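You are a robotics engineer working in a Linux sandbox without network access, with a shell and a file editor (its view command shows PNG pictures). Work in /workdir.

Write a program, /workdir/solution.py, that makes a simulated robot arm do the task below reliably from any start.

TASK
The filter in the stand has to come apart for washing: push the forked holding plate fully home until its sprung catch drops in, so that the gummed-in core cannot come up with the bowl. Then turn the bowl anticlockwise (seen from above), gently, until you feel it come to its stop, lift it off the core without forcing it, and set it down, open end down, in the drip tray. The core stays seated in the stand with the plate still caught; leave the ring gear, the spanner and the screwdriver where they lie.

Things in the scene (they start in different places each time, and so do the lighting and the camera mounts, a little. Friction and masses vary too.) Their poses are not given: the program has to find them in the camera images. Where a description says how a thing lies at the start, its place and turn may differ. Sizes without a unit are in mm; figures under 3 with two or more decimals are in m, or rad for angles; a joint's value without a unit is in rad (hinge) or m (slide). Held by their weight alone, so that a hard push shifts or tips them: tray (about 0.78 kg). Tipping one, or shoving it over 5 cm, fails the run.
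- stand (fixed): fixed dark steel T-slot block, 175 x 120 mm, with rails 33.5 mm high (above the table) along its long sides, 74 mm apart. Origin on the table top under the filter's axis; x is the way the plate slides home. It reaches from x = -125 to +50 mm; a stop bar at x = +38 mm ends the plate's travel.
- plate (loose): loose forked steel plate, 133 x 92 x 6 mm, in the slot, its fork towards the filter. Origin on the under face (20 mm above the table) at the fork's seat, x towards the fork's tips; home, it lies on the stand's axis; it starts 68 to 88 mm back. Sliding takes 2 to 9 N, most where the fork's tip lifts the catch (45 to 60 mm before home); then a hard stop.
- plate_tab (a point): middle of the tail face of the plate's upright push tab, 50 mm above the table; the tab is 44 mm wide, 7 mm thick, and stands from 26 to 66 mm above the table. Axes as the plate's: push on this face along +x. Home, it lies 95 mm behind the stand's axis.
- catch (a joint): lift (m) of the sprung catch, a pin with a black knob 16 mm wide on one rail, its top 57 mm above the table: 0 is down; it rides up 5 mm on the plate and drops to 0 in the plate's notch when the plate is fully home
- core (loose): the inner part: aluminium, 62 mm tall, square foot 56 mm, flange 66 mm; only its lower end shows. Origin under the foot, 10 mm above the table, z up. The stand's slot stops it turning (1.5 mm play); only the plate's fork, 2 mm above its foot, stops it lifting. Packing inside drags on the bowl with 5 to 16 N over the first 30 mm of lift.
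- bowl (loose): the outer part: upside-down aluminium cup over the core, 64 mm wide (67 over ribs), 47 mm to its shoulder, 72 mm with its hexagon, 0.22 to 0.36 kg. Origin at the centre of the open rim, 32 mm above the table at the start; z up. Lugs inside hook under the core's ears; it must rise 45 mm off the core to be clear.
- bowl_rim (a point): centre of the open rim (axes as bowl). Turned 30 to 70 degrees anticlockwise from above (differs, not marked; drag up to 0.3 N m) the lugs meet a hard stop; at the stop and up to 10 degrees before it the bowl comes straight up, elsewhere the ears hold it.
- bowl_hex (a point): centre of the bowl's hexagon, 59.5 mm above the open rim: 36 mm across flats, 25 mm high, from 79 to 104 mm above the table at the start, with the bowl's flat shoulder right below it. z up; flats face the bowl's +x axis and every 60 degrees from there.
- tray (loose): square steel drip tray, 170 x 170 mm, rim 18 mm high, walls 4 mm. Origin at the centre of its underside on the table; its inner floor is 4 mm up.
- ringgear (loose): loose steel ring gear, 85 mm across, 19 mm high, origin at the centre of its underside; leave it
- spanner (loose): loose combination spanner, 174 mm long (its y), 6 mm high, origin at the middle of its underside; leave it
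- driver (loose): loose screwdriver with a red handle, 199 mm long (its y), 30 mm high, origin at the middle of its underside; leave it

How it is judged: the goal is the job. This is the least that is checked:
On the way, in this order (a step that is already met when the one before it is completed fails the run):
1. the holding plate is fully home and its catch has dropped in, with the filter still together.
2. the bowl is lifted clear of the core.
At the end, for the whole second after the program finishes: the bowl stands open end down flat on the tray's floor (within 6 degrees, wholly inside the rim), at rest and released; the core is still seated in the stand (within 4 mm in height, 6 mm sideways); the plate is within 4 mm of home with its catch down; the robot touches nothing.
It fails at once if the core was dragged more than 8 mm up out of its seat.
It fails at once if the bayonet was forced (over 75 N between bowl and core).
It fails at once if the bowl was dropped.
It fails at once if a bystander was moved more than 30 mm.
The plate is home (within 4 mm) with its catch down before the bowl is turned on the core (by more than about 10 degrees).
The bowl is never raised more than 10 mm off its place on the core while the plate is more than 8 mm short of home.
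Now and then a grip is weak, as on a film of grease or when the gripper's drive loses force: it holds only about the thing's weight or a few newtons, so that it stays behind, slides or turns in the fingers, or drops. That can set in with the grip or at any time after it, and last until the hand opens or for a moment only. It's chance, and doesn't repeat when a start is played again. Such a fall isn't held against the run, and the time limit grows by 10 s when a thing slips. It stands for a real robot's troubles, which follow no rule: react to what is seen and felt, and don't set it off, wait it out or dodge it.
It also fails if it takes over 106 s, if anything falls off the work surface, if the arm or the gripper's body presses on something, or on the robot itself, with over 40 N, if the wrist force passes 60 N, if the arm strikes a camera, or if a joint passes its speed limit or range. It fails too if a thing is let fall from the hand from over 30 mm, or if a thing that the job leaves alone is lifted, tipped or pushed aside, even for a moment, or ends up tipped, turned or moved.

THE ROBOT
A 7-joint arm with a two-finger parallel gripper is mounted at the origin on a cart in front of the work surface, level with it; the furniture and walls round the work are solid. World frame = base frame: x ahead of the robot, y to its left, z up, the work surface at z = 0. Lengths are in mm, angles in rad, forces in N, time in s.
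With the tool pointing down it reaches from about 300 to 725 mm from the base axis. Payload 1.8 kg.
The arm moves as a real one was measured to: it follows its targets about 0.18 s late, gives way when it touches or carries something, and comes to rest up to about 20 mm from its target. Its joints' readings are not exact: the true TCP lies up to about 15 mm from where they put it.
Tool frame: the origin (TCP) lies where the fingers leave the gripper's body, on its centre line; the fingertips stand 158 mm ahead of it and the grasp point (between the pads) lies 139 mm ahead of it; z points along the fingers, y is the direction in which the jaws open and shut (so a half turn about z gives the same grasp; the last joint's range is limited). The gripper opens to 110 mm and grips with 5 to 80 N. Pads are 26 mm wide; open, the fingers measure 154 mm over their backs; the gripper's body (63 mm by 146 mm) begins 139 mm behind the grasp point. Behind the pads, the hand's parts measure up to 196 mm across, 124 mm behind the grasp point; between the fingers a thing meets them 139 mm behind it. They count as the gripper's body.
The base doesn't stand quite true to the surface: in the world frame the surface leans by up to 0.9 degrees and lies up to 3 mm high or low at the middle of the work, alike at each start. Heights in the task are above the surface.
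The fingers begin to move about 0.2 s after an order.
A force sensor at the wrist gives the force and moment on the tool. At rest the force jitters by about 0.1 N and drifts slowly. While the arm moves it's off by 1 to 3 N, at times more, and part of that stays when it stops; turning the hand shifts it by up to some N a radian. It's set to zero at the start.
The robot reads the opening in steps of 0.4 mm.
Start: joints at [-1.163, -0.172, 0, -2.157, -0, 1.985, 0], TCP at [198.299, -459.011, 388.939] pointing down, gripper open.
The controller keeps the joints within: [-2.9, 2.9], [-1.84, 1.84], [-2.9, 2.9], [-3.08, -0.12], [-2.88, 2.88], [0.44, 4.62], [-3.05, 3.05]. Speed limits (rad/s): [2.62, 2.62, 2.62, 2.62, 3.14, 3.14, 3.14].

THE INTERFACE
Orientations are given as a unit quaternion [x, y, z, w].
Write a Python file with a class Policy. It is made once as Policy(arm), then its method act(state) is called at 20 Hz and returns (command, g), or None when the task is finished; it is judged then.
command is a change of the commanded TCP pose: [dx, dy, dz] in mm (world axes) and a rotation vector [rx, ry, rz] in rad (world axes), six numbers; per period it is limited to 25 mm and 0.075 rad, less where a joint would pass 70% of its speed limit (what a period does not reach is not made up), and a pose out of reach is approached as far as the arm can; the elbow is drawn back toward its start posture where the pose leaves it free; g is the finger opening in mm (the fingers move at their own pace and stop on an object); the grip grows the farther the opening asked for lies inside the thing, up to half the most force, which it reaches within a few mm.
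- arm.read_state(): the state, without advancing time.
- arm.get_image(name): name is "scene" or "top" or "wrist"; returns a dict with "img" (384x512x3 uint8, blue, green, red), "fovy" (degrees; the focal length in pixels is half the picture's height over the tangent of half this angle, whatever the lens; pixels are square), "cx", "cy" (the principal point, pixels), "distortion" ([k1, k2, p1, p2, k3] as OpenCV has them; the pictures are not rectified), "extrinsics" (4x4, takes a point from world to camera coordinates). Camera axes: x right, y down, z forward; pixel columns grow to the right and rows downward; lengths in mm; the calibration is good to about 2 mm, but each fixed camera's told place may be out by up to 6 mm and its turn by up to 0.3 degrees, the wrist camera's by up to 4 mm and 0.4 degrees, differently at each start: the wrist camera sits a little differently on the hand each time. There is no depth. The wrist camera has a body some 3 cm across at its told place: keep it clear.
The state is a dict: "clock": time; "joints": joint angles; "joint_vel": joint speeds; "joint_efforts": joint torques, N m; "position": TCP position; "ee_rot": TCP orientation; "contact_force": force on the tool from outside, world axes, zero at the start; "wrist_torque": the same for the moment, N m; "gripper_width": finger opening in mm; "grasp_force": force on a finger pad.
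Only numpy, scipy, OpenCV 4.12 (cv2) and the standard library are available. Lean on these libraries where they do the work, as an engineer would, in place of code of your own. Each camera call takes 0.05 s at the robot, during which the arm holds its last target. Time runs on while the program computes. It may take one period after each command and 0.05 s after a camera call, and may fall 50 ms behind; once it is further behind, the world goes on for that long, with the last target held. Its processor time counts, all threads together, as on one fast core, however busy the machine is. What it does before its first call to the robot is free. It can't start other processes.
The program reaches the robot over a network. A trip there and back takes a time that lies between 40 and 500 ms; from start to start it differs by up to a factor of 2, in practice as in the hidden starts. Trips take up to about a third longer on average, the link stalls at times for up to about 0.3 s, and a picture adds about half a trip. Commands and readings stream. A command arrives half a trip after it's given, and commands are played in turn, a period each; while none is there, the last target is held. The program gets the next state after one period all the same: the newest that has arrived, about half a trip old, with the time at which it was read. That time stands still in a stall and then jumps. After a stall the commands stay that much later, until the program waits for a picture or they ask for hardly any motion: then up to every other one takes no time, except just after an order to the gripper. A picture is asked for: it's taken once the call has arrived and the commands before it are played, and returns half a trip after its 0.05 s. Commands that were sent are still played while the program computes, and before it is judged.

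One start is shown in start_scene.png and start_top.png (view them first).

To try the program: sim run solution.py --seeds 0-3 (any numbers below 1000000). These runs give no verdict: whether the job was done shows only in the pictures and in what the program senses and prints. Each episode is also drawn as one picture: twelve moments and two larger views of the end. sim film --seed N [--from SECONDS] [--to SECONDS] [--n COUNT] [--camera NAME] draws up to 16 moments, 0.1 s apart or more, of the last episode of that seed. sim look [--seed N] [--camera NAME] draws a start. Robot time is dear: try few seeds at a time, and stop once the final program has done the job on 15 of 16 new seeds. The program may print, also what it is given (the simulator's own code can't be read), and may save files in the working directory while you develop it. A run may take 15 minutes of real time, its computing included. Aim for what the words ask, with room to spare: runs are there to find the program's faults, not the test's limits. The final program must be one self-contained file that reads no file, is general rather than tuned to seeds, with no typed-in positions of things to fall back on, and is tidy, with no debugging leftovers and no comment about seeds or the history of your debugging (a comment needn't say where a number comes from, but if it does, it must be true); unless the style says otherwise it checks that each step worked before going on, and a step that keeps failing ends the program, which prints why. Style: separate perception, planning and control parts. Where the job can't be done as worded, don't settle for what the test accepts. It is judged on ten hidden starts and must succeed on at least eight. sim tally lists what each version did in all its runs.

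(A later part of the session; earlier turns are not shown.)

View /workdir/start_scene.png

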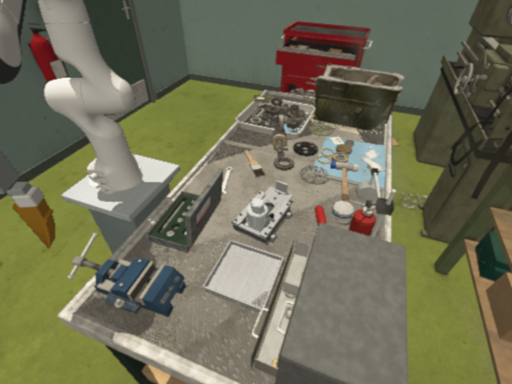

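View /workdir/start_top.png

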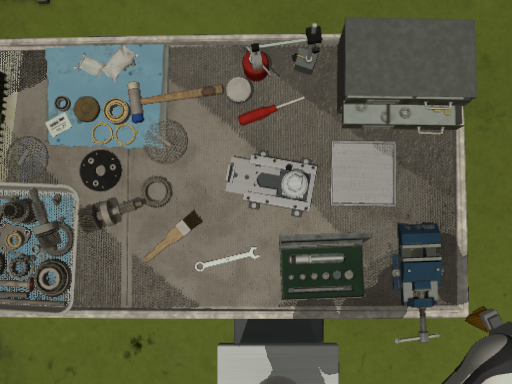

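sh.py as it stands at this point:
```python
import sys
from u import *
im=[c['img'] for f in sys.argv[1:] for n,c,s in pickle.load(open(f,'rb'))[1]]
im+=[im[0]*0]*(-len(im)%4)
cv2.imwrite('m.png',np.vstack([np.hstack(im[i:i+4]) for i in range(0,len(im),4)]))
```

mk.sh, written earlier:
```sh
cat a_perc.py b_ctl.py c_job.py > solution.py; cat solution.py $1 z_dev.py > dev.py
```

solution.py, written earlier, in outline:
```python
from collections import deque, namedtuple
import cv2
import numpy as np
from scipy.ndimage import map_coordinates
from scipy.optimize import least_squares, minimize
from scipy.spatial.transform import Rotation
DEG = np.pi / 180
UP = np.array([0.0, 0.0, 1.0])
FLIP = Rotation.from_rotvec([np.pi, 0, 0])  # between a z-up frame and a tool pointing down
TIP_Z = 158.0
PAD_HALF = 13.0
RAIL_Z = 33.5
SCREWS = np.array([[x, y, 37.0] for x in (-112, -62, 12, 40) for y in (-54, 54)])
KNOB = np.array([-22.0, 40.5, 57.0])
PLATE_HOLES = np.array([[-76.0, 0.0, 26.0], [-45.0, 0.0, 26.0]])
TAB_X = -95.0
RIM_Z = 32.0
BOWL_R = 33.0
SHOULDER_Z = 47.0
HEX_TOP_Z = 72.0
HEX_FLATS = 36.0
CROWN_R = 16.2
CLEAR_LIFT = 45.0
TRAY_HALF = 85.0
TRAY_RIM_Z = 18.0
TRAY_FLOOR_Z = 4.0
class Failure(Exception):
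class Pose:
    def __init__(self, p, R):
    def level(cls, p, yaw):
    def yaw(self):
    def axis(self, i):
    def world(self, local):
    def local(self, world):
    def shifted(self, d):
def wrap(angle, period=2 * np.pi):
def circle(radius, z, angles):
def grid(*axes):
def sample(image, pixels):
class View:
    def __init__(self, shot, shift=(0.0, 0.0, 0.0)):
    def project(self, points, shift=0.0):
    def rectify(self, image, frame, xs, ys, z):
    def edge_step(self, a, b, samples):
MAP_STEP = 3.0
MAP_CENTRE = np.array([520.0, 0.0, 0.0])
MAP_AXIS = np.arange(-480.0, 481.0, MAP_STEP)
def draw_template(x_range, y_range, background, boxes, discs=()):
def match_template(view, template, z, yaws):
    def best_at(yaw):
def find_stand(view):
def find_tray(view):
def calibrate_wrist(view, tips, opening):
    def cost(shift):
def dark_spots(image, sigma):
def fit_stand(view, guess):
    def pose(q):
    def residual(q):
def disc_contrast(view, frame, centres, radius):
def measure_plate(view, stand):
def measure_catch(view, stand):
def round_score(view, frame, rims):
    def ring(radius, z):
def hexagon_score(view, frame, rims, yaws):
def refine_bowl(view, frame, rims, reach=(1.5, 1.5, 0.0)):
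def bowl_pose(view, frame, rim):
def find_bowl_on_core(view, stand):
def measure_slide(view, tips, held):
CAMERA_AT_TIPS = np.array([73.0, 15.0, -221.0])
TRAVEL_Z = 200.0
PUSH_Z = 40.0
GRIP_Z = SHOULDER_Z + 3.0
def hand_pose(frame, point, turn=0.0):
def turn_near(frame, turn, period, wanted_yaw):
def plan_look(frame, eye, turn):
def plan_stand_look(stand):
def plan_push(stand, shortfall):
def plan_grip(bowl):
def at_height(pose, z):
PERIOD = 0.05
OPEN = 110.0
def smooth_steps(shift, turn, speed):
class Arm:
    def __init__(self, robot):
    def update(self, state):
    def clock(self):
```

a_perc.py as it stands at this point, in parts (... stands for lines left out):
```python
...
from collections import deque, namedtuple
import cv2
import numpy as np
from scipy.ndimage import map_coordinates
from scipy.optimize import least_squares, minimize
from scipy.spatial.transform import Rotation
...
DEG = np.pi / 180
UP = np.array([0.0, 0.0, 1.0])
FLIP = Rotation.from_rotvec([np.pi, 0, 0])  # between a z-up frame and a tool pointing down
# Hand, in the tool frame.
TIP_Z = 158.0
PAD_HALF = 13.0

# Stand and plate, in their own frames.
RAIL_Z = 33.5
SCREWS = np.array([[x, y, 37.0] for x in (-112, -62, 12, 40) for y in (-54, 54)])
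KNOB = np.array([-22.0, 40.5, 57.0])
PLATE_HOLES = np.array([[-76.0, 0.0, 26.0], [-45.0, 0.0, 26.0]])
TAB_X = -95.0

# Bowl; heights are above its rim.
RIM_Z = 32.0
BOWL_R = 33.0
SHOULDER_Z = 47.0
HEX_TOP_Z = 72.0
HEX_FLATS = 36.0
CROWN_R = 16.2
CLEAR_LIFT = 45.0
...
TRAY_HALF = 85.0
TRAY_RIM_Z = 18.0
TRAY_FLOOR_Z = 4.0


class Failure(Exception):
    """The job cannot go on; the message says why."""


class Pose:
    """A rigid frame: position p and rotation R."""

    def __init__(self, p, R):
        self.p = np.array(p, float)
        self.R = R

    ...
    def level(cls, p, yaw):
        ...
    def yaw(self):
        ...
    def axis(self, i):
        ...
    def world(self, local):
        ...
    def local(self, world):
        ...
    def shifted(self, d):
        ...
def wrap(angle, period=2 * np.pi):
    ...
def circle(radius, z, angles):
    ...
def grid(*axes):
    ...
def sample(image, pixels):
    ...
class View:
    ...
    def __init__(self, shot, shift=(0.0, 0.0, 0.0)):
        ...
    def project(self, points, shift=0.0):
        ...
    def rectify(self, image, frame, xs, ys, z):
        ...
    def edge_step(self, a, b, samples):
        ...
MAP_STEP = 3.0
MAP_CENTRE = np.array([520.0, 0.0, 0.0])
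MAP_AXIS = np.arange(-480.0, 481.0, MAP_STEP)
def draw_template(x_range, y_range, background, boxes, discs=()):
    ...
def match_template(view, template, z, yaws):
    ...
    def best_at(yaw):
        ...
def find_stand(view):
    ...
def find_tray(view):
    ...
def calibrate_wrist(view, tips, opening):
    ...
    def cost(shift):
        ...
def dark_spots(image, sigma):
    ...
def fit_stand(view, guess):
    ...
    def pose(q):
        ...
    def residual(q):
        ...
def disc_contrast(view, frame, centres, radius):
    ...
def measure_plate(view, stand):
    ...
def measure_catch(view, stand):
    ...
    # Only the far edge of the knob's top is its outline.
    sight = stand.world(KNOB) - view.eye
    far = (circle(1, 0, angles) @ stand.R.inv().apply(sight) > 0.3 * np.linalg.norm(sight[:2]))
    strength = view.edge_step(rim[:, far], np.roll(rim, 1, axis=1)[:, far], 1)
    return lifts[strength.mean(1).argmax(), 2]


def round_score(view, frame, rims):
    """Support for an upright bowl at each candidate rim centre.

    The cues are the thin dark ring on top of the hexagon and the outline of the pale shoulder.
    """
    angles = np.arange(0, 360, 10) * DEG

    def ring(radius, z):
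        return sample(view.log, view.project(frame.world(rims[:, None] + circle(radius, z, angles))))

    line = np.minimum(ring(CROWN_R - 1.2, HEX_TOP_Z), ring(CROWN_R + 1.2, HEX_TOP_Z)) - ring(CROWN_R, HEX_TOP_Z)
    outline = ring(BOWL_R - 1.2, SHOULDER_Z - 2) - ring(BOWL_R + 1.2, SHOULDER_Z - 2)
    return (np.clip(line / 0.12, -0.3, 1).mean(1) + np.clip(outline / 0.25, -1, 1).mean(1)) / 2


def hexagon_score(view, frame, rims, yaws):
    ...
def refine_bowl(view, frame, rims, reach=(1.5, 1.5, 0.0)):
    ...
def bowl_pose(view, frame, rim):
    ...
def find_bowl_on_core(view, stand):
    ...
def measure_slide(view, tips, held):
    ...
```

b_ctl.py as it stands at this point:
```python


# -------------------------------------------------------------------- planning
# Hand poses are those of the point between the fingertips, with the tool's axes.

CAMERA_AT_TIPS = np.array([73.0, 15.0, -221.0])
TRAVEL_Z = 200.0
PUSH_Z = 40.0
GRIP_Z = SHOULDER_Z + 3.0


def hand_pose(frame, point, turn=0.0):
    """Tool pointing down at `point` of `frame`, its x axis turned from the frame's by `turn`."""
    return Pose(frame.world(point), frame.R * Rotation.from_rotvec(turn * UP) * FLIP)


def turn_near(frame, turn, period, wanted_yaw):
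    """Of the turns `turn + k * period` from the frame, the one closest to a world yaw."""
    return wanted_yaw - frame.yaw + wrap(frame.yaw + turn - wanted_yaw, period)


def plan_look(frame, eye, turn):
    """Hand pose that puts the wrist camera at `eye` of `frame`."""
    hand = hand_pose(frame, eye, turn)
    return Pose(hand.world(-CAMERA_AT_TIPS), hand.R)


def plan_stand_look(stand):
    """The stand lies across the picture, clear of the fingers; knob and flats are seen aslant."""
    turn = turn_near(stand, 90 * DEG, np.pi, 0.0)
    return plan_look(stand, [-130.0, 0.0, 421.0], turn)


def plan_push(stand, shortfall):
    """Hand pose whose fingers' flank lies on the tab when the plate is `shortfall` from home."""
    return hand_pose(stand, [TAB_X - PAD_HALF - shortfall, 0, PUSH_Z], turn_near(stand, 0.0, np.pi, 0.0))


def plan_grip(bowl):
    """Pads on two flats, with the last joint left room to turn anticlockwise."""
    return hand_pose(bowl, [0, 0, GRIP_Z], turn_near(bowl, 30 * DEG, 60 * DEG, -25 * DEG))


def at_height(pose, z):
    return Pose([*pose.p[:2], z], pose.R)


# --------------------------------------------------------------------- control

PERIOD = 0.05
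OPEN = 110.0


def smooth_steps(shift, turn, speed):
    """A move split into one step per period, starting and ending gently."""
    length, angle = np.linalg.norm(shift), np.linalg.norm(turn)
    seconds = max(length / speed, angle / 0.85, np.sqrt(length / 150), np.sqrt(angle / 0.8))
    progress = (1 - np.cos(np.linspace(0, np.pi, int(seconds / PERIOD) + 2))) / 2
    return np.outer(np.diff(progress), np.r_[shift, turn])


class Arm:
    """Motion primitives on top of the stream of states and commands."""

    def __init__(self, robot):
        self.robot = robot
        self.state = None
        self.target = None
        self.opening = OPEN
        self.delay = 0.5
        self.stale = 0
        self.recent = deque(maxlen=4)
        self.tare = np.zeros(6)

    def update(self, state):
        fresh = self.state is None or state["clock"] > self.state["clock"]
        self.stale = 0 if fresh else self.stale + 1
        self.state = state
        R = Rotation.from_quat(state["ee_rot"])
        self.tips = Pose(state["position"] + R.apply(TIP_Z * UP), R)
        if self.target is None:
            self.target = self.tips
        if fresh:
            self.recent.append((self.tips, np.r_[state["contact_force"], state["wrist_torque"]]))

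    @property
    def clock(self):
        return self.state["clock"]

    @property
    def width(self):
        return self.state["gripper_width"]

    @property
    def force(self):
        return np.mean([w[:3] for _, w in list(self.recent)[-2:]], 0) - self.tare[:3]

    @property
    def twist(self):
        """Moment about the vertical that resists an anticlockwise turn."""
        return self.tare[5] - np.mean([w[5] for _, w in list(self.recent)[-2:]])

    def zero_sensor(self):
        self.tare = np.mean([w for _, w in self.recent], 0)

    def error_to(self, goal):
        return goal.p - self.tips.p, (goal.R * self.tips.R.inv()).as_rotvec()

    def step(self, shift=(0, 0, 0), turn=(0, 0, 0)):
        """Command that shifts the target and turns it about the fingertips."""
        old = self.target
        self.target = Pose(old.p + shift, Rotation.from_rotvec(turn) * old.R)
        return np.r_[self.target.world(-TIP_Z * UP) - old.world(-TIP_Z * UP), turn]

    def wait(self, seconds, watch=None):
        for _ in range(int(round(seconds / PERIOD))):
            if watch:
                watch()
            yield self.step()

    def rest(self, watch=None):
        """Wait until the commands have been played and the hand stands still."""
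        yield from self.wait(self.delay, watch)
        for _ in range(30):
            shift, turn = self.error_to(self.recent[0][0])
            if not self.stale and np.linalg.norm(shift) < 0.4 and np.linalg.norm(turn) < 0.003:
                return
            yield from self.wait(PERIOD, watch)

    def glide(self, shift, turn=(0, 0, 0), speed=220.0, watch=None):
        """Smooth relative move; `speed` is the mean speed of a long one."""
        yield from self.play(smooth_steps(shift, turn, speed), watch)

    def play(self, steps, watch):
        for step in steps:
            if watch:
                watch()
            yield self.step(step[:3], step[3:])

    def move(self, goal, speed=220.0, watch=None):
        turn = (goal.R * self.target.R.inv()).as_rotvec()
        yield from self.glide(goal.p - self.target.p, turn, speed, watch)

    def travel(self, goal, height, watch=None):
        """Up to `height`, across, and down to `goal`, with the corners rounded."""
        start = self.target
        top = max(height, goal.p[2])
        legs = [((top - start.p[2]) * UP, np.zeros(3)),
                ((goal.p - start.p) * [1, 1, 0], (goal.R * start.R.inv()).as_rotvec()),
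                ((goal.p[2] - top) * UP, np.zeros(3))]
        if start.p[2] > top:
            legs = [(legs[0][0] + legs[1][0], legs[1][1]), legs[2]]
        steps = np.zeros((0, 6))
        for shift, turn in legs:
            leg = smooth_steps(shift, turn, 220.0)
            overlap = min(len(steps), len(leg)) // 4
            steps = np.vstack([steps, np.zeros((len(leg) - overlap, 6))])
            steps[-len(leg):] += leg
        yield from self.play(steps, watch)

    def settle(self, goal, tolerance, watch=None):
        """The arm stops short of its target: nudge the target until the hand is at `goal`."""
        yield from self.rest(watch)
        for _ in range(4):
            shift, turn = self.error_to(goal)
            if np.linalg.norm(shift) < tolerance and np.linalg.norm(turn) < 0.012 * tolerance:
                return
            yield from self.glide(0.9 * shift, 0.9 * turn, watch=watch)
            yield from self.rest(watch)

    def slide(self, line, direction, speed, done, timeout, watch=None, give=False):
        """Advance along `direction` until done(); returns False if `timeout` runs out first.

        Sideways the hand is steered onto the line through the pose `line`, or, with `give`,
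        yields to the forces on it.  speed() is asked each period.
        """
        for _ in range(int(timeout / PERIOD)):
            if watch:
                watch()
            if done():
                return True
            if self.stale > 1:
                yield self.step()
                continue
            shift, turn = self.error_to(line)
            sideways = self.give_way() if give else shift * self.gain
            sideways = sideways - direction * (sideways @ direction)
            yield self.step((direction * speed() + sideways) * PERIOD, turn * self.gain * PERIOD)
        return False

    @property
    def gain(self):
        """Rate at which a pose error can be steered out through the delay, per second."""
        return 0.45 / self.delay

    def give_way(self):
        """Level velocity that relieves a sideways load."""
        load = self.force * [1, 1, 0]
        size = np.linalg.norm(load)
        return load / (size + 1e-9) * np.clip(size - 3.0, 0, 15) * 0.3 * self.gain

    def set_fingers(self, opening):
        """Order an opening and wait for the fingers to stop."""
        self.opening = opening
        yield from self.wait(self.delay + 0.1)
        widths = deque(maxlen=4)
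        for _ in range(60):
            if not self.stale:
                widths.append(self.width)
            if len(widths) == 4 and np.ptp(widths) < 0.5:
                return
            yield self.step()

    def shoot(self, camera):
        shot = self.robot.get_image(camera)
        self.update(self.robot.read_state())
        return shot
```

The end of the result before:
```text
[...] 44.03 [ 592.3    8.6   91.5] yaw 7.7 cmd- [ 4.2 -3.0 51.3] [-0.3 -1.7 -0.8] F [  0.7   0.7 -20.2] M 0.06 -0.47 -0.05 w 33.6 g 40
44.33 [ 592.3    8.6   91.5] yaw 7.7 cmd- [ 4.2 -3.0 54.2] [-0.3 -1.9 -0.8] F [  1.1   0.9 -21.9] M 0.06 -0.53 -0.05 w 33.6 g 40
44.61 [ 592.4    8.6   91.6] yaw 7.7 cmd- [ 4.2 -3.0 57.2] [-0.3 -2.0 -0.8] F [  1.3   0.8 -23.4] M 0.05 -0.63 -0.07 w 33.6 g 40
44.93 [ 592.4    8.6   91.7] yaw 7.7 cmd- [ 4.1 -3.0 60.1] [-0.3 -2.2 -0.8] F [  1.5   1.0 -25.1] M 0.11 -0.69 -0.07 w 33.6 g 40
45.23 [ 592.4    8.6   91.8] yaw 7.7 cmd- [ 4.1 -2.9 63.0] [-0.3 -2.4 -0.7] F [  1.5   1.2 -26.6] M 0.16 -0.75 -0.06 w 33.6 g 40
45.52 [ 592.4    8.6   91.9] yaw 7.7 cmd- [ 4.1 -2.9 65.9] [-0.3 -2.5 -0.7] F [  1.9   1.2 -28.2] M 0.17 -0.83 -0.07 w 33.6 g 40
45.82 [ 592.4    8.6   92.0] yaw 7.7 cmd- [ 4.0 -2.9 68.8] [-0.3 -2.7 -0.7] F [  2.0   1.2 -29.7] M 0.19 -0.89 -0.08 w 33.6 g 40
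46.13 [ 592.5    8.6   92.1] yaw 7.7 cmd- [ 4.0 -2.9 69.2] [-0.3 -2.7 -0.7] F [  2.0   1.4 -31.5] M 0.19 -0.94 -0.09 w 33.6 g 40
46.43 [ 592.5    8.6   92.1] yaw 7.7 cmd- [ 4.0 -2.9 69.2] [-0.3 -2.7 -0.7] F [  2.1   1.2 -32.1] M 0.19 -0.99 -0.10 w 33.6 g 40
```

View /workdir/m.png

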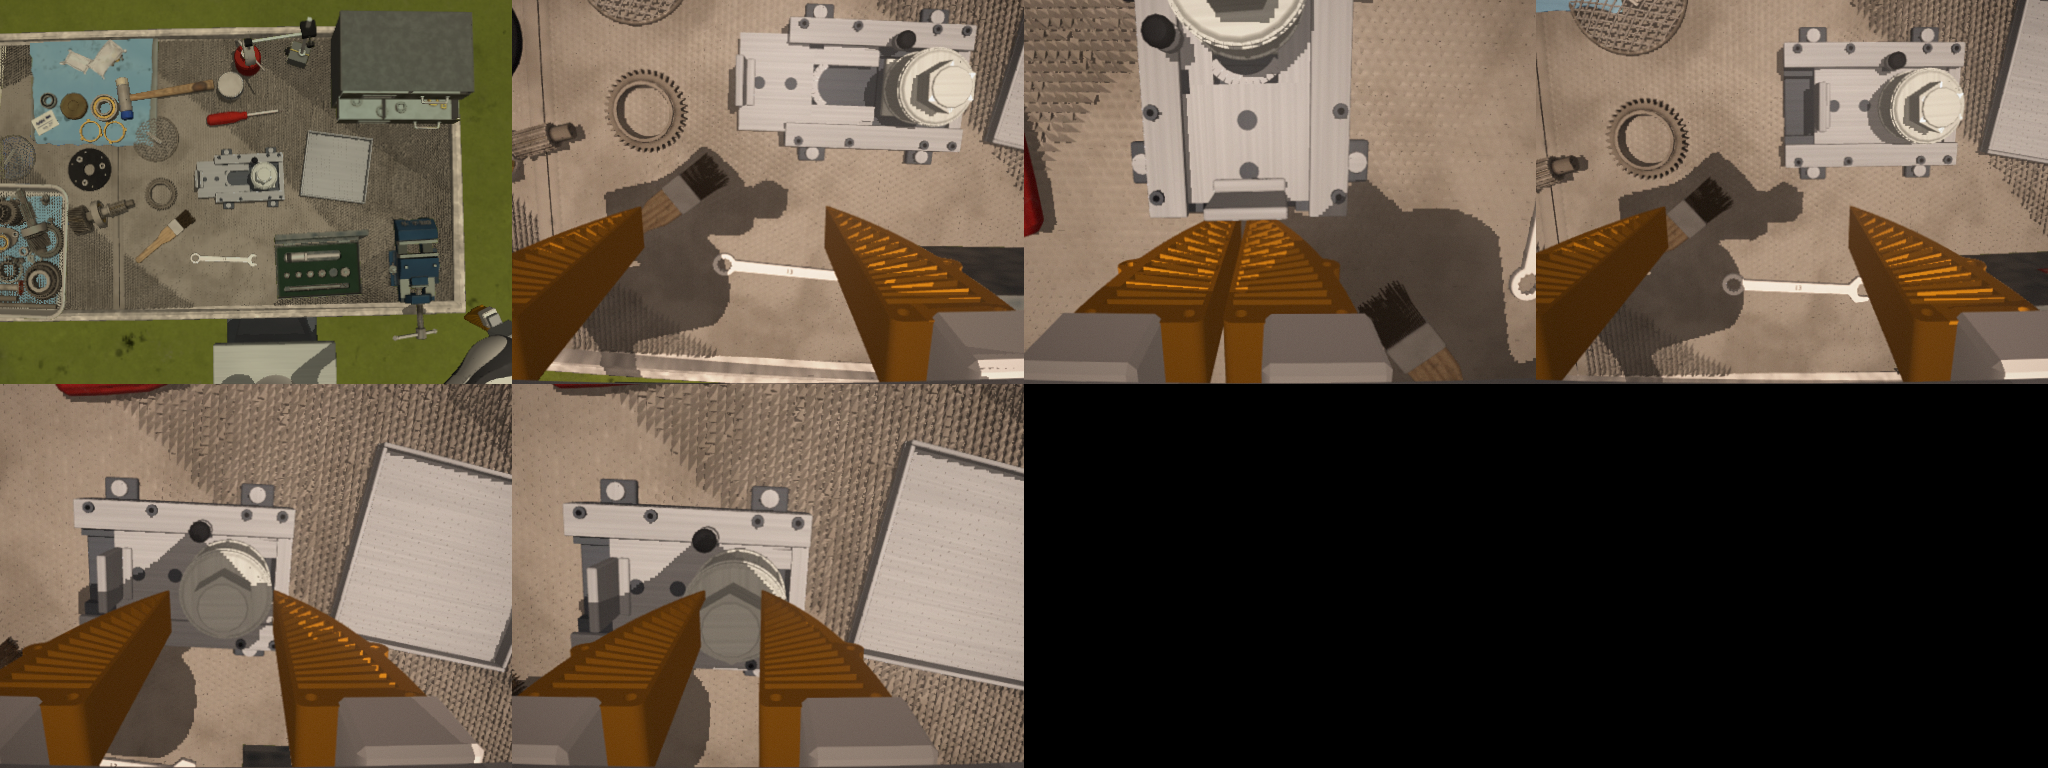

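```bash
cd /workdir; python3 - <<'E'
s=open('a_perc.py').read()
s=s[:s.index('def round_score')]
s=s.replace("KNOB = np.array([-22.0, 40.5, 57.0])","KNOB = np.array([-22.0, 40.5, 55.5])  # centre of the outline of its rounded top")
s=s.replace('''class Pose:''','''class Setback(Exception):
    """A step went wrong in a way that another try may mend."""


class Pose:''')
s+='''# A guess at the bowl is a row (x, y, z, tilt x, tilt y) in some level frame: the centre of its
# crown, the thin dark ring on top of the hexagon, and a rotation vector.

RING_ANGLES = np.arange(0, 360, 10) * DEG
BOWL_SEEN = 0.25


def bowl_score(view, frame, guesses):
    """Support for each guess from the crown and from the outline of the pale shoulder."""
    tilts = Rotation.from_rotvec(np.c_[guesses[:, 3:], np.zeros(len(guesses))]).as_matrix()

    def ring(radius, z):
        points = circle(radius, z - HEX_TOP_Z, RING_ANGLES) @ tilts.transpose(0, 2, 1)
        return sample(view.log, view.project(frame.world(guesses[:, None, :3] + points)))

    beside = np.minimum(ring(CROWN_R - 1.2, HEX_TOP_Z), ring(CROWN_R + 1.2, HEX_TOP_Z))
    line = beside - ring(CROWN_R, HEX_TOP_Z)
    outline = ring(BOWL_R - 1.2, SHOULDER_Z - 2) - ring(BOWL_R + 1.2, SHOULDER_Z - 2)
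    return (np.clip(line / 0.12, -0.3, 1).mean(1) + np.clip(outline / 0.25, -1, 1).mean(1)) / 2


def best_guess(view, frame, *searches):
    """(score, guess) after a chain of searches, each a set of offsets from the best so far."""
    guess = np.zeros(5)
    for offsets in searches:
        scores = bowl_score(view, frame, guess + offsets)
        guess = guess + offsets[scores.argmax()]
    return scores.max(), guess


def span(reach, step):
    return np.arange(-reach, reach + step / 2, step)


def bowl_frame(frame, guess):
    """Pose of the bowl's rim for a guess; its turn about its own axis is left open."""
    R = frame.R * Rotation.from_rotvec([*guess[3:], 0])
    return Pose(frame.world(guess[:3]) - R.apply(HEX_TOP_Z * UP), R)


def face_flats(view, bowl):
    """The bowl's pose turned so that x faces a flat; those towards the camera look dark."""
    q = grid(span(1, 0.5), span(1, 0.5), [0.0], np.arange(-30, 30) * DEG)
    normals = q[:, 3:] + np.arange(6) * 60 * DEG
    a, b = (q[:, None, :3] + circle(HEX_FLATS / np.sqrt(3), 0, normals + side * 30 * DEG) for side in (-1, 1))
    facing = ((bowl.local(view.eye) - a) * circle(1, 0, normals)).sum(-1) > 0
    top, foot = (HEX_TOP_Z - 2) * UP, SHOULDER_Z * UP
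    steps = (view.edge_step(bowl.world(a + top), bowl.world(b + top), 10)
             + view.edge_step(bowl.world(b + foot), bowl.world(a + foot), 10))
    yaw = q[(steps * facing).sum(1).argmax(), 3]
    return Pose(bowl.p, bowl.R * Rotation.from_rotvec(yaw * UP))


def find_bowl_on_core(view, stand):
    """Pose of the bowl if it is on the core, seated or partly lifted; else None."""
    heights = RIM_Z + HEX_TOP_Z + np.arange(-1, CLEAR_LIFT)
    score, guess = best_guess(view, stand, grid(span(2, 1), span(2, 1), heights, [0], [0]),
                              grid(span(1, 0.5), span(1, 0.5), [0], [0], [0]))
    print('on core', score, guess)
    return face_flats(view, bowl_frame(stand, guess)) if score > BOWL_SEEN else None


def recentre_bowl(view, bowl):
    """The bowl's pose shifted sideways to suit a close picture, or None if it is not there."""
    score, guess = best_guess(view, bowl, grid(span(10, 1), span(10, 1), [HEX_TOP_Z], [0], [0]),
                              grid(span(1, 0.25), span(1, 0.25), [0], [0], [0]))
    print('recentre', score, guess)
    return bowl_frame(bowl, guess) if score > BOWL_SEEN / 2 else None


def find_loose_bowl(view, frame):
    """Pose of a bowl standing or leaning, open end down, near the origin of `frame`; else None."""
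    step = 0.75
    axis = span(150, step)
    radii = np.hypot(*np.meshgrid(span(18, step), span(18, step)))
    kernel = np.exp(-((radii - CROWN_R) / step) ** 2)
    crowns = []
    for z in HEX_TOP_Z + np.arange(0, 81, 10):
        plan = view.rectify(view.log, frame, axis, axis, z)
        lines = np.minimum(cv2.morphologyEx(plan, cv2.MORPH_BLACKHAT, np.ones((5, 5))), 0.12)
        support = cv2.filter2D(lines, -1, kernel / kernel.sum()) - 1.5 * cv2.blur(lines, (25, 25))
        _, score, _, (col, row) = cv2.minMaxLoc(support)
        crowns.append((score, [axis[col], axis[row], z]))

    fits = []
    for _, crown in sorted(crowns, reverse=True)[:3]:
        sight = crown - frame.local(view.eye)

        def around(reach, rise, tilt):
            """Offsets sideways, along the line of sight, and in tilt."""
            offsets = grid(reach, reach, rise, tilt * DEG, tilt * DEG)
            offsets[:, :2] += offsets[:, 2:3] * sight[:2] / sight[2]
            return offsets

        fits.append(best_guess(view, frame, np.r_[crown, 0, 0] + around([0], span(12, 6), span(32, 2.5)),
                               around(span(1, 0.5), span(6, 3), span(1.5, 1.5)),
                               around(span(0.5, 0.5), span(3, 1), span(1, 1))))
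    score, guess = max(fits, key=lambda fit: fit[0])
    print('loose', score, guess[:3], guess[3:] / DEG)
    return face_flats(view, bowl_frame(frame, guess)) if score > BOWL_SEEN else None
'''
open('a_perc.py','w').write(s)
E
cat > b_ctl.py <<'E'


# -------------------------------------------------------------------- planning
# A hand pose is that of the point between the fingertips, with the tool's axes.

CAMERA_AT_TIPS = np.array([73.0, 15.0, -221.0])
TRAVEL_Z = 200.0  # the fingertips clear everything on the bench at this height
PUSH_Z = 40.0
GRIP_Z = SHOULDER_Z + 3.0
GRIP_DEPTH = HEX_TOP_Z - GRIP_Z  # the most the bowl can slide and still be held
HOVER = GRIP_DEPTH + 14.0
HOME_TOLERANCE = 2.5
CATCH_TOLERANCE = 2.5


def hand_pose(frame, point, turn):
    """Tool pointing down at `point` of `frame`, its x axis turned from the frame's by `turn`."""
    return Pose(frame.world(point), frame.R * Rotation.from_rotvec(turn * UP) * FLIP)


def turn_near(frame, turn, period, wanted_yaw):
    """Of the turns `turn + k * period` from the frame, the one closest to a world yaw."""
    return wanted_yaw - frame.yaw + wrap(frame.yaw + turn - wanted_yaw, period)


def plan_look(frame, turn, aside):
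    """From travel height, the frame's origin is seen ahead of the fingers, `aside` along its x."""
    eye = circle(22.0, TRAVEL_Z - CAMERA_AT_TIPS[2], turn) - [aside, 0, 0]
    hand = hand_pose(frame, eye, turn)
    return Pose(hand.world(-CAMERA_AT_TIPS), hand.R)


def plan_stand_look(stand):
    """The stand lies across the picture; the knob and the flats are seen aslant."""
    return plan_look(stand, turn_near(stand, 90 * DEG, np.pi, 0.0), 125.0)


def plan_spot_look(spot):
    frame = Pose.level(spot, -90 * DEG)
    return plan_look(frame, 90 * DEG, 80.0)


def plan_push(stand, shortfall):
    """The fingers' flank lies on the tab when the plate is `shortfall` from home."""
    turn = turn_near(stand, 0.0, np.pi, -45 * DEG)
    return hand_pose(stand, [TAB_X - PAD_HALF - shortfall, 0, PUSH_Z], turn)


def plan_grip(bowl):
    """Pads on two flats, with room left to turn anticlockwise."""
    return hand_pose(bowl, [0, 0, GRIP_Z], turn_near(bowl, 30 * DEG, 60 * DEG, -20 * DEG))


def plan_set_down(tray, hand_yaw):
    """The bowl stands in the middle of the tray."""
    return hand_pose(tray, [0, 0, TRAY_FLOOR_Z + GRIP_Z], hand_yaw - tray.yaw)


def is_in_tray(bowl, tray):
    rim = tray.local(bowl.p)
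    inside = np.abs(rim[:2]).max() < TRAY_HALF - 4 - BOWL_R - 5
    return inside and bowl.axis(2) @ tray.axis(2) > np.cos(8 * DEG)


# --------------------------------------------------------------------- control

PERIOD = 0.05
STILL = np.zeros(3)


def capped(vector, limit):
    return vector * min(1.0, limit / (np.linalg.norm(vector) + 1e-9))


def smooth_steps(shift, turn=STILL, speed=220.0):
    """A move split into one step per period, starting and ending gently."""
    length, angle = np.linalg.norm(shift), np.linalg.norm(turn)
    seconds = max(length / speed, angle / 0.85, np.sqrt(length / 180), np.sqrt(angle / 0.8))
    progress = (1 - np.cos(np.linspace(0, np.pi, int(seconds / PERIOD) + 2))) / 2
    return np.outer(np.diff(progress), np.r_[shift, turn])


def blend(*legs):
    """Moves in a row, each starting as the one before it slows down."""
    steps = np.zeros((0, 6))
    for leg in legs:
        overlap = min(len(steps), len(leg)) // 4
        steps = np.vstack([steps, np.zeros((len(leg) - overlap, 6))])
        steps[-len(leg):] += leg
    return steps


class Arm:
    """Motion primitives on top of the stream of states and commands.

    The arm is soft and sticky: it stops short of `target`, and in contact its force grows
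    with the lead of `target` over `tips`.
    """

    def __init__(self, robot):
        self.robot = robot
        self.state = None
        self.tips = None
        self.target = None
        self.opening = 110.0
        self.trips = []
        self.stale = 0
        self.recent = deque(maxlen=4)
        self.tare = np.zeros(6)

    def update(self, state):
        if self.state is not None and state["clock"] <= self.clock:
            self.stale += 1
            return
        self.stale = 0
        self.state = state
        R = Rotation.from_quat(state["ee_rot"])
        self.tips = Pose(state["position"] + R.apply(TIP_Z * UP), R)
        self.target = self.target or self.tips
        self.recent.append((self.tips, np.r_[state["contact_force"], state["wrist_torque"]]))

    def shoot(self, camera):
        """Take a picture; the time it takes tells the network's round trip."""
        asked = self.clock
        shot = self.robot.get_image(camera)
        self.update(self.robot.read_state())
        self.trips.append(np.clip((self.clock - asked - 0.05) / 1.5, 0.04, 0.6))
        return shot

    @property
    def clock(self):
        return self.state["clock"]

    @property
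    def delay(self):
        """Time from a command to the reading that shows its effect."""
        return 0.3 + np.median(self.trips)

    @property
    def gain(self):
        """Rate at which an error can be steered out through the delay, per second."""
        return 0.45 / self.delay

    @property
    def width(self):
        return self.state["gripper_width"]

    @property
    def wrench(self):
        return np.mean([wrench for _, wrench in list(self.recent)[-2:]], 0) - self.tare

    @property
    def force(self):
        return self.wrench[:3]

    def zero_sensor(self):
        self.tare = np.mean([wrench for _, wrench in self.recent], 0)

    def error_to(self, goal):
        return goal.p - self.tips.p, (goal.R * self.tips.R.inv()).as_rotvec()

    def step(self, shift=STILL, turn=STILL):
        """Command that shifts the target and turns it about the fingertips."""
        old = self.target
        self.target = Pose(old.p + shift, Rotation.from_rotvec(turn) * old.R)
        return np.r_[self.target.world(-TIP_Z * UP) - old.world(-TIP_Z * UP), turn]

    def play(self, steps, watch=None):
        """`watch`, here and below, is called each period and raises if something is wrong."""
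        for step in steps:
            if watch:
                watch()
            yield self.step(step[:3], step[3:])

    def wait(self, seconds, watch=None):
        yield from self.play(np.zeros((round(seconds / PERIOD), 6)), watch)

    def rest(self, watch=None):
        """Wait until the commands have been played and the hand stands still."""
        yield from self.wait(self.delay, watch)
        for _ in range(30):
            shift, turn = self.error_to(self.recent[0][0])
            if not self.stale and np.linalg.norm(shift) < 0.5 and np.linalg.norm(turn) < 0.003:
                return
            yield from self.wait(PERIOD, watch)

    def relax(self, offset=STILL):
        """Take the load off by bringing the target back to the hand."""
        shift, turn = self.error_to(self.target)
        yield from self.play(smooth_steps(offset - shift, -turn))

    def travel(self, goal, watch):
        """Up to travel height, across, and straight down to `goal`."""
        start = self.target
        rise = max(TRAVEL_Z - start.p[2], 0) * UP
        descent = min(goal.p[2] - TRAVEL_Z, 0) * UP
        across = smooth_steps(goal.p - start.p - rise - descent, (goal.R * start.R.inv()).as_rotvec())
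        yield from self.play(blend(smooth_steps(rise), across, smooth_steps(descent)), watch)
        yield from self.rest(watch)
        if np.linalg.norm(self.target.p - self.tips.p) > 30:
            self.target = self.tips  # the controller dropped what was out of reach

    def steering(self, shift):
        """Velocity that works off a position error, with a little extra against sticking."""
        return capped(self.gain * shift, 50.0) + capped(self.gain * shift, 2.5)

    def give_way(self):
        """Level velocity that relieves a sideways load."""
        load = self.force * [1, 1, 0]
        return capped(load - capped(load, 2.0), 10.0) * self.gain

    def align(self, goal, tolerance, watch):
        """Steer the hand to `goal`."""
        for _ in range(round(5.0 / PERIOD)):
            watch()
            shift, turn = self.error_to(goal)
            if np.linalg.norm(shift) < tolerance and np.linalg.norm(turn) < 1.5 * DEG:
                return
            period = 0 if self.stale > 1 else PERIOD
            yield self.step(self.steering(shift) * period, turn * self.gain * period)
        raise Setback("the hand does not get to its place")

    def slide(self, line, direction, speed, done, watch, give=False):
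        """Advance along `direction` at speed() until done().

        Sideways the hand is steered onto the line through the pose `line` or, with `give`,
        yields to the load.  It holds still while no fresh readings come.
        """
        for _ in range(round(12.0 / PERIOD)):
            watch()
            if done():
                return
            shift, turn = self.error_to(line)
            sideways = self.give_way() if give else self.steering(shift - direction * (shift @ direction))
            period = 0 if self.stale > 1 else PERIOD
            yield self.step((direction * speed() + sideways) * period, turn * self.gain * period)
        raise Setback("the hand makes no headway")

    def descend(self, goal, watch):
        """Along the fingers to `goal`, stopping early if they touch something."""
        axis = goal.axis(2)

        def left():
            return (goal.p - self.tips.p) @ axis

        yield from self.slide(goal, axis, lambda: np.clip(self.gain * left(), 6, 45),
                              lambda: left() < 2.5 or -self.force @ axis > 5, watch)
        yield from self.rest(watch)
        if left() > 8:
            raise Setback("the fingers landed on something")

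    def set_fingers(self, opening):
        """Order an opening and wait for the fingers to stop."""
        self.opening = opening
        yield from self.wait(self.delay + 0.15)
        widths = deque(maxlen=4)
        for _ in range(60):
            if not self.stale:
                widths.append(self.width)
            if len(widths) == 4 and np.ptp(widths) < 0.5:
                return
            yield self.step()
E
cat > c_job.py <<'E'


# ------------------------------------------------------------------------- job

PUSH_OPENING = 6.0
CLEAR_OPENING = 58.0
GRIP_OPENING = 24.0
GRIP_WIDTHS = (31.0, 37.0)  # readings when the soft pads lie on two flats

BUMP_FORCE = 20.0
HOME_FORCE = 14.0
PUSH_LIMIT = 24.0
LIFT_LIMIT = 28.0
TOUCH_FORCE = 5.5

FREE_TURN = 20 * DEG  # the stop is never this near the start
MOST_TURN = 90 * DEG
TURN_LEAD = 3.8 * DEG  # holding the target's lead to this bounds the moment at the stop
STOP_MOMENT = 0.6
MOMENT_LIMIT = 0.9
BACK_TURN = 5 * DEG


class Job:
    """The steps of the task, each checked, with retries."""

    def __init__(self, arm):
        self.arm = arm
        self.camera_shift = None
        self.stand = None
        self.tray = None
        self.bowl = None
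        self.on_core = True
        self.turned_before = False

    def say(self, text):
        print(f"{self.arm.clock:5.1f} s  {text}")

    def run(self):
        overhead = View(self.arm.shoot("top"))
        self.stand = rough_stand = find_stand(overhead)
        rough_tray = find_tray(overhead)
        view = yield from self.look_at_stand()
        # The overhead camera and the arm's readings disagree; the stand, seen by both, links them.
        self.tray = rough_tray.shifted(self.stand.p - rough_stand.p)

        view = yield from self.latch_plate(view)
        self.bowl = find_bowl_on_core(view, self.stand)
        if self.bowl is None:
            raise Failure("the bowl is not seen on the core")
        for _ in range(5):
            try:
                yield from self.move_bowl()
            except Setback as setback:
                self.say(setback)
                yield from self.let_go()
            yield from self.locate_bowl()
            if not self.on_core and is_in_tray(self.bowl, self.tray):
                self.say("done: the bowl stands in the tray")
                return
        raise Failure("the bowl is not in the tray after five tries")

    # Watches.

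    def watch_bump(self):
        if np.linalg.norm(self.arm.force) > BUMP_FORCE:
            raise Setback("the hand bumped into something")

    def watch_held(self):
        if self.arm.width < GRIP_WIDTHS[0] - 3:
            raise Setback("the bowl slipped out of the fingers")

    def watch_firm(self):
        self.watch_held()
        if self.arm.width > GRIP_WIDTHS[1] or self.arm.state["grasp_force"] < 15:
            raise Setback("the grip on the hexagon is not firm")

    # Looking.

    def wrist_view(self):
        shot = self.arm.shoot("wrist")
        if self.camera_shift is None:
            self.camera_shift = calibrate_wrist(View(shot), self.arm.tips, self.arm.width)
        return View(shot, self.camera_shift)

    def look_at_stand(self):
        """Refine the stand's pose from above it; returns the picture."""
        for offset in ([0, 0, 0], [15, -30, 0], [30, 20, 20]):
            yield from self.arm.travel(plan_stand_look(self.stand).shifted(offset), self.watch_bump)
            view = self.wrist_view()
            stand = fit_stand(view, self.stand)
            if stand is not None:
                self.stand = stand
                print('stand', self.camera_shift, stand.p, stand.R.as_euler('xyz', degrees=True), self.arm.delay)
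                return view
        raise Failure("the stand is not seen in the wrist picture")

    def locate_bowl(self):
        """Look for the bowl where the hand left it, then along the way to the tray."""
        if np.linalg.norm(self.stand.local(self.arm.tips.p)[:2]) < 50:
            self.bowl = find_bowl_on_core((yield from self.look_at_stand()), self.stand)
            if self.bowl is not None:
                self.on_core = True
                return
            here = self.stand.p
        else:
            here = np.r_[self.arm.tips.p[:2], self.stand.p[2]]
        self.on_core = False
        for spot in (here, here + [90, 0, 0], here - [90, 0, 0], self.tray.p, self.stand.p):
            yield from self.arm.travel(plan_spot_look(spot), self.watch_bump)
            self.bowl = find_loose_bowl(self.wrist_view(), Pose.level(spot, 0.0))
            if self.bowl is not None:
                print('in tray frame', self.tray.local(self.bowl.p))
                return
        raise Failure("the bowl is not seen open end down anywhere; it may lie on its side")

    # The plate.

    def latch_plate(self, view):
        """Push until a picture shows the plate home and the catch down; returns that picture."""
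        for pushes in range(4):
            shortfall, catch = measure_plate(view, self.stand), measure_catch(view, self.stand)
            if shortfall is None:
                self.say("the plate is not made out")
            else:
                self.say(f"plate {shortfall:.1f} mm from home, catch {catch:.1f} mm up")
                if shortfall < HOME_TOLERANCE and catch < CATCH_TOLERANCE:
                    return view
            if pushes == 3:
                raise Failure("the plate is not home with its catch down after three pushes")
            try:
                yield from self.push_plate(MOST_SHORTFALL if shortfall is None else shortfall)
            except Setback as setback:
                self.say(setback)
            yield from self.arm.relax(-12 * self.stand.axis(0))
            view = yield from self.look_at_stand()

    def push_plate(self, shortfall):
        arm, ahead = self.arm, self.stand.axis(0)
        start, home = plan_push(self.stand, shortfall + 14), plan_push(self.stand, 0.0)
        hover = start.shifted(42 * UP)
        arm.opening = PUSH_OPENING
        yield from arm.travel(hover, self.watch_bump)
        arm.zero_sensor()
        yield from arm.align(hover, 6.0, self.watch_bump)
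        yield from arm.descend(start, self.watch_bump)

        def at_stop():
            return -arm.force @ ahead > HOME_FORCE and (home.p - arm.tips.p) @ ahead < 6

        def watch_jam():
            if np.linalg.norm(arm.force) > PUSH_LIMIT:
                raise Setback("the plate jams short of home")

        yield from arm.slide(start, ahead, lambda: 30.0, at_stop, watch_jam)

    # The bowl.

    def move_bowl(self):
        yield from self.grip_bowl()
        lifted = self.stand.local(self.bowl.p)[2] - RIM_Z
        if self.on_core:
            if lifted < 9:  # higher up, the lugs are past the ears already
                yield from self.turn_to_stop()
            yield from self.lift(CLEAR_LIFT - lifted + GRIP_DEPTH + 4)
        else:
            yield from self.lift(max(CLEAR_LIFT - lifted, 0) + 15)
        yield from self.set_down()
        yield from self.let_go()

    def grip_bowl(self):
        arm = self.arm
        grip = plan_grip(self.bowl)
        hover = grip.shifted(HOVER * self.bowl.axis(2))
        arm.opening = CLEAR_OPENING
        yield from arm.travel(hover, self.watch_bump)
        arm.zero_sensor()
        bowl = recentre_bowl(self.wrist_view(), self.bowl)
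        if bowl is None:
            raise Setback("the bowl is not under the hand")
        grip, hover = (pose.shifted(bowl.p - self.bowl.p) for pose in (grip, hover))
        self.bowl = bowl
        yield from arm.align(hover, 4.0, self.watch_bump)
        yield from arm.descend(grip, self.watch_bump)
        yield from arm.align(Pose(grip.world([0, 0, grip.local(arm.tips.p)[2]]), grip.R), 2.5, self.watch_bump)
        yield from arm.set_fingers(GRIP_OPENING)
        print('grip', arm.clock, arm.error_to(grip), arm.width, arm.wrench)
        self.watch_firm()

    def turn_to_stop(self):
        """Turn anticlockwise until the hand stalls against a firm moment, then ease back."""
        arm, axis = self.arm, self.stand.axis(2)
        start = arm.tips.yaw
        free_turn = 0.0 if self.turned_before else FREE_TURN
        self.turned_before = True
        history = deque(maxlen=10)
        for _ in range(round(35.0 / PERIOD)):
            self.watch_firm()
            turned, lead = wrap(arm.tips.yaw - start), wrap(arm.target.yaw - arm.tips.yaw)
            moment = -arm.wrench[3:] @ axis
            if not arm.stale:
                history.append((turned, moment))
            if len(history) == history.maxlen:
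                angles, moments = np.transpose(history)
                if np.ptp(angles) < 0.4 * DEG and moments.min() > STOP_MOMENT:
                    break
            if turned > MOST_TURN:
                raise Setback("no stop was felt")
            if moment > MOMENT_LIMIT or arm.stale > 1:
                rate = 0.0
            elif turned + lead < free_turn:
                rate = 12 * DEG if lead < 2 * TURN_LEAD else 1 * DEG
            else:
                rate = np.clip((TURN_LEAD - lead) / 0.1, 1 * DEG, 8 * DEG)
            yield arm.step(arm.give_way() * PERIOD, axis * rate * PERIOD)
        else:
            raise Setback("the bowl does not turn to a stop")
        self.say(f"stop felt after {turned / DEG:.0f} degrees, at {moment:.2f} N m")
        yield from arm.play(smooth_steps(STILL, -axis * (lead + BACK_TURN)), self.watch_firm)
        yield from arm.rest(self.watch_firm)

    def lift(self, height):
        """Straight up by `height`, yielding sideways, and never against more than the packing."""
        arm, axis = self.arm, self.stand.axis(2) if self.on_core else UP
        start = arm.tips

        def watch():
            self.watch_held()
            if -arm.force @ axis > LIFT_LIMIT:
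                raise Setback("the bowl does not come up freely")

        def speed():
            left = height - (arm.tips.p - start.p) @ axis
            return 15.0 if -arm.force @ axis > 0.75 * LIFT_LIMIT or left < 10 else 30.0

        yield from arm.slide(start, axis, speed, lambda: (arm.tips.p - start.p) @ axis > height - 3,
                             watch, give=True)
        self.say("bowl lifted clear")

    def set_down(self):
        arm = self.arm
        place = plan_set_down(self.tray, arm.tips.yaw)
        above = place.shifted((GRIP_DEPTH + 12) * UP)
        shift, turn = arm.error_to(above)
        sag = (arm.target.p - arm.tips.p) * [1, 1, 0]
        across = smooth_steps(shift * [1, 1, 0] - sag, (above.R * arm.target.R.inv()).as_rotvec(), 160.0)
        down = smooth_steps((above.p - arm.target.p) * UP + 6 * UP)
        yield from arm.play(blend(across, down), self.watch_held)
        yield from arm.rest(self.watch_held)
        arm.zero_sensor()
        yield from arm.slide(place, -UP, lambda: 22.0, lambda: arm.force[2] > TOUCH_FORCE, self.watch_held)
        yield from arm.rest()
        print('down', arm.clock, arm.error_to(place), arm.wrench)

    def let_go(self):
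        arm = self.arm
        yield from arm.relax()
        yield from arm.rest()
        yield from arm.set_fingers(CLEAR_OPENING)
        arm.zero_sensor()
        yield from arm.play(smooth_steps(-30 * arm.tips.axis(2)))


class Policy:
    def __init__(self, arm):
        self.arm = Arm(arm)
        self.steps = Job(self.arm).run()

    def act(self, state):
        self.arm.update(state)
        try:
            return next(self.steps), self.arm.opening
        except StopIteration:
            return None
        except (Failure, Setback) as reason:
            print(f"stopped: {reason}")
            return None
E
sed -i 's/^TAB_X = -95.0/TAB_X = -95.0\nMOST_SHORTFALL = 88.0/' a_perc.py
sh mk.sh; sim run dev.py --seeds 1
```

```text
seed 1: ran (9.61 s, 0.48 s of it while the program computed)
  peaks (forces smoothed over 0.04 s; joint_speed as a share of its limit): {'wrist_N': 1.09, 'joint_speed': 0.21}
  printed:
    stopped: the stand is not seen in the wrist picture
    d/r89879.pk
seed 1 drawn, picture: /workdir/pics/film_5_1.png
1 run
```

```bash
cd /workdir; python3 sh.py d/r89879.pk; cat > t4.py <<'E'
import pickle,sys
from solution import *
np.set_printoptions(precision=2,suppress=True,linewidth=160)
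l,ims=pickle.load(open(sys.argv[1],'rb'))
def tips(st): R=Rotation.from_quat(st['ee_rot']);return Pose(st['position']+R.apply([0,0,158]),R)
g=find_stand(View(ims[0][1]));n,c,st=ims[1];sh=calibrate_wrist(View(c),tips(st),st['gripper_width']);print(sh,g.p,g.yaw/DEG)
o=[]
for n,c,st in ims[1:4]:
    v=View(c,sh);xs, ys = np.arange(-170, 100, .5), np.arange(-110, 110, .5)
    p=v.rectify(v.log,g,xs,ys,37);sp=dark_spots(p,4.4)
    o.append(np.vstack([np.clip((p-3)*95,0,255),np.clip(sp*1500,0,255)]));print(fit_stand(v,g))
cv2.imwrite('m2.png',np.hstack(o))
E
python3 t4.py d/r89879.pk
```

View /workdir/m2.png

```text
[-2.83  2.02 -1.1 ] [580.68  24.63   0.  ] -88.00000000000001
None
None
None
[ WARN:0@0.491] global loadsave.cpp:1063 imwrite_ Unsupported depth image for selected encoder is fallbacked to CV_8U.
```

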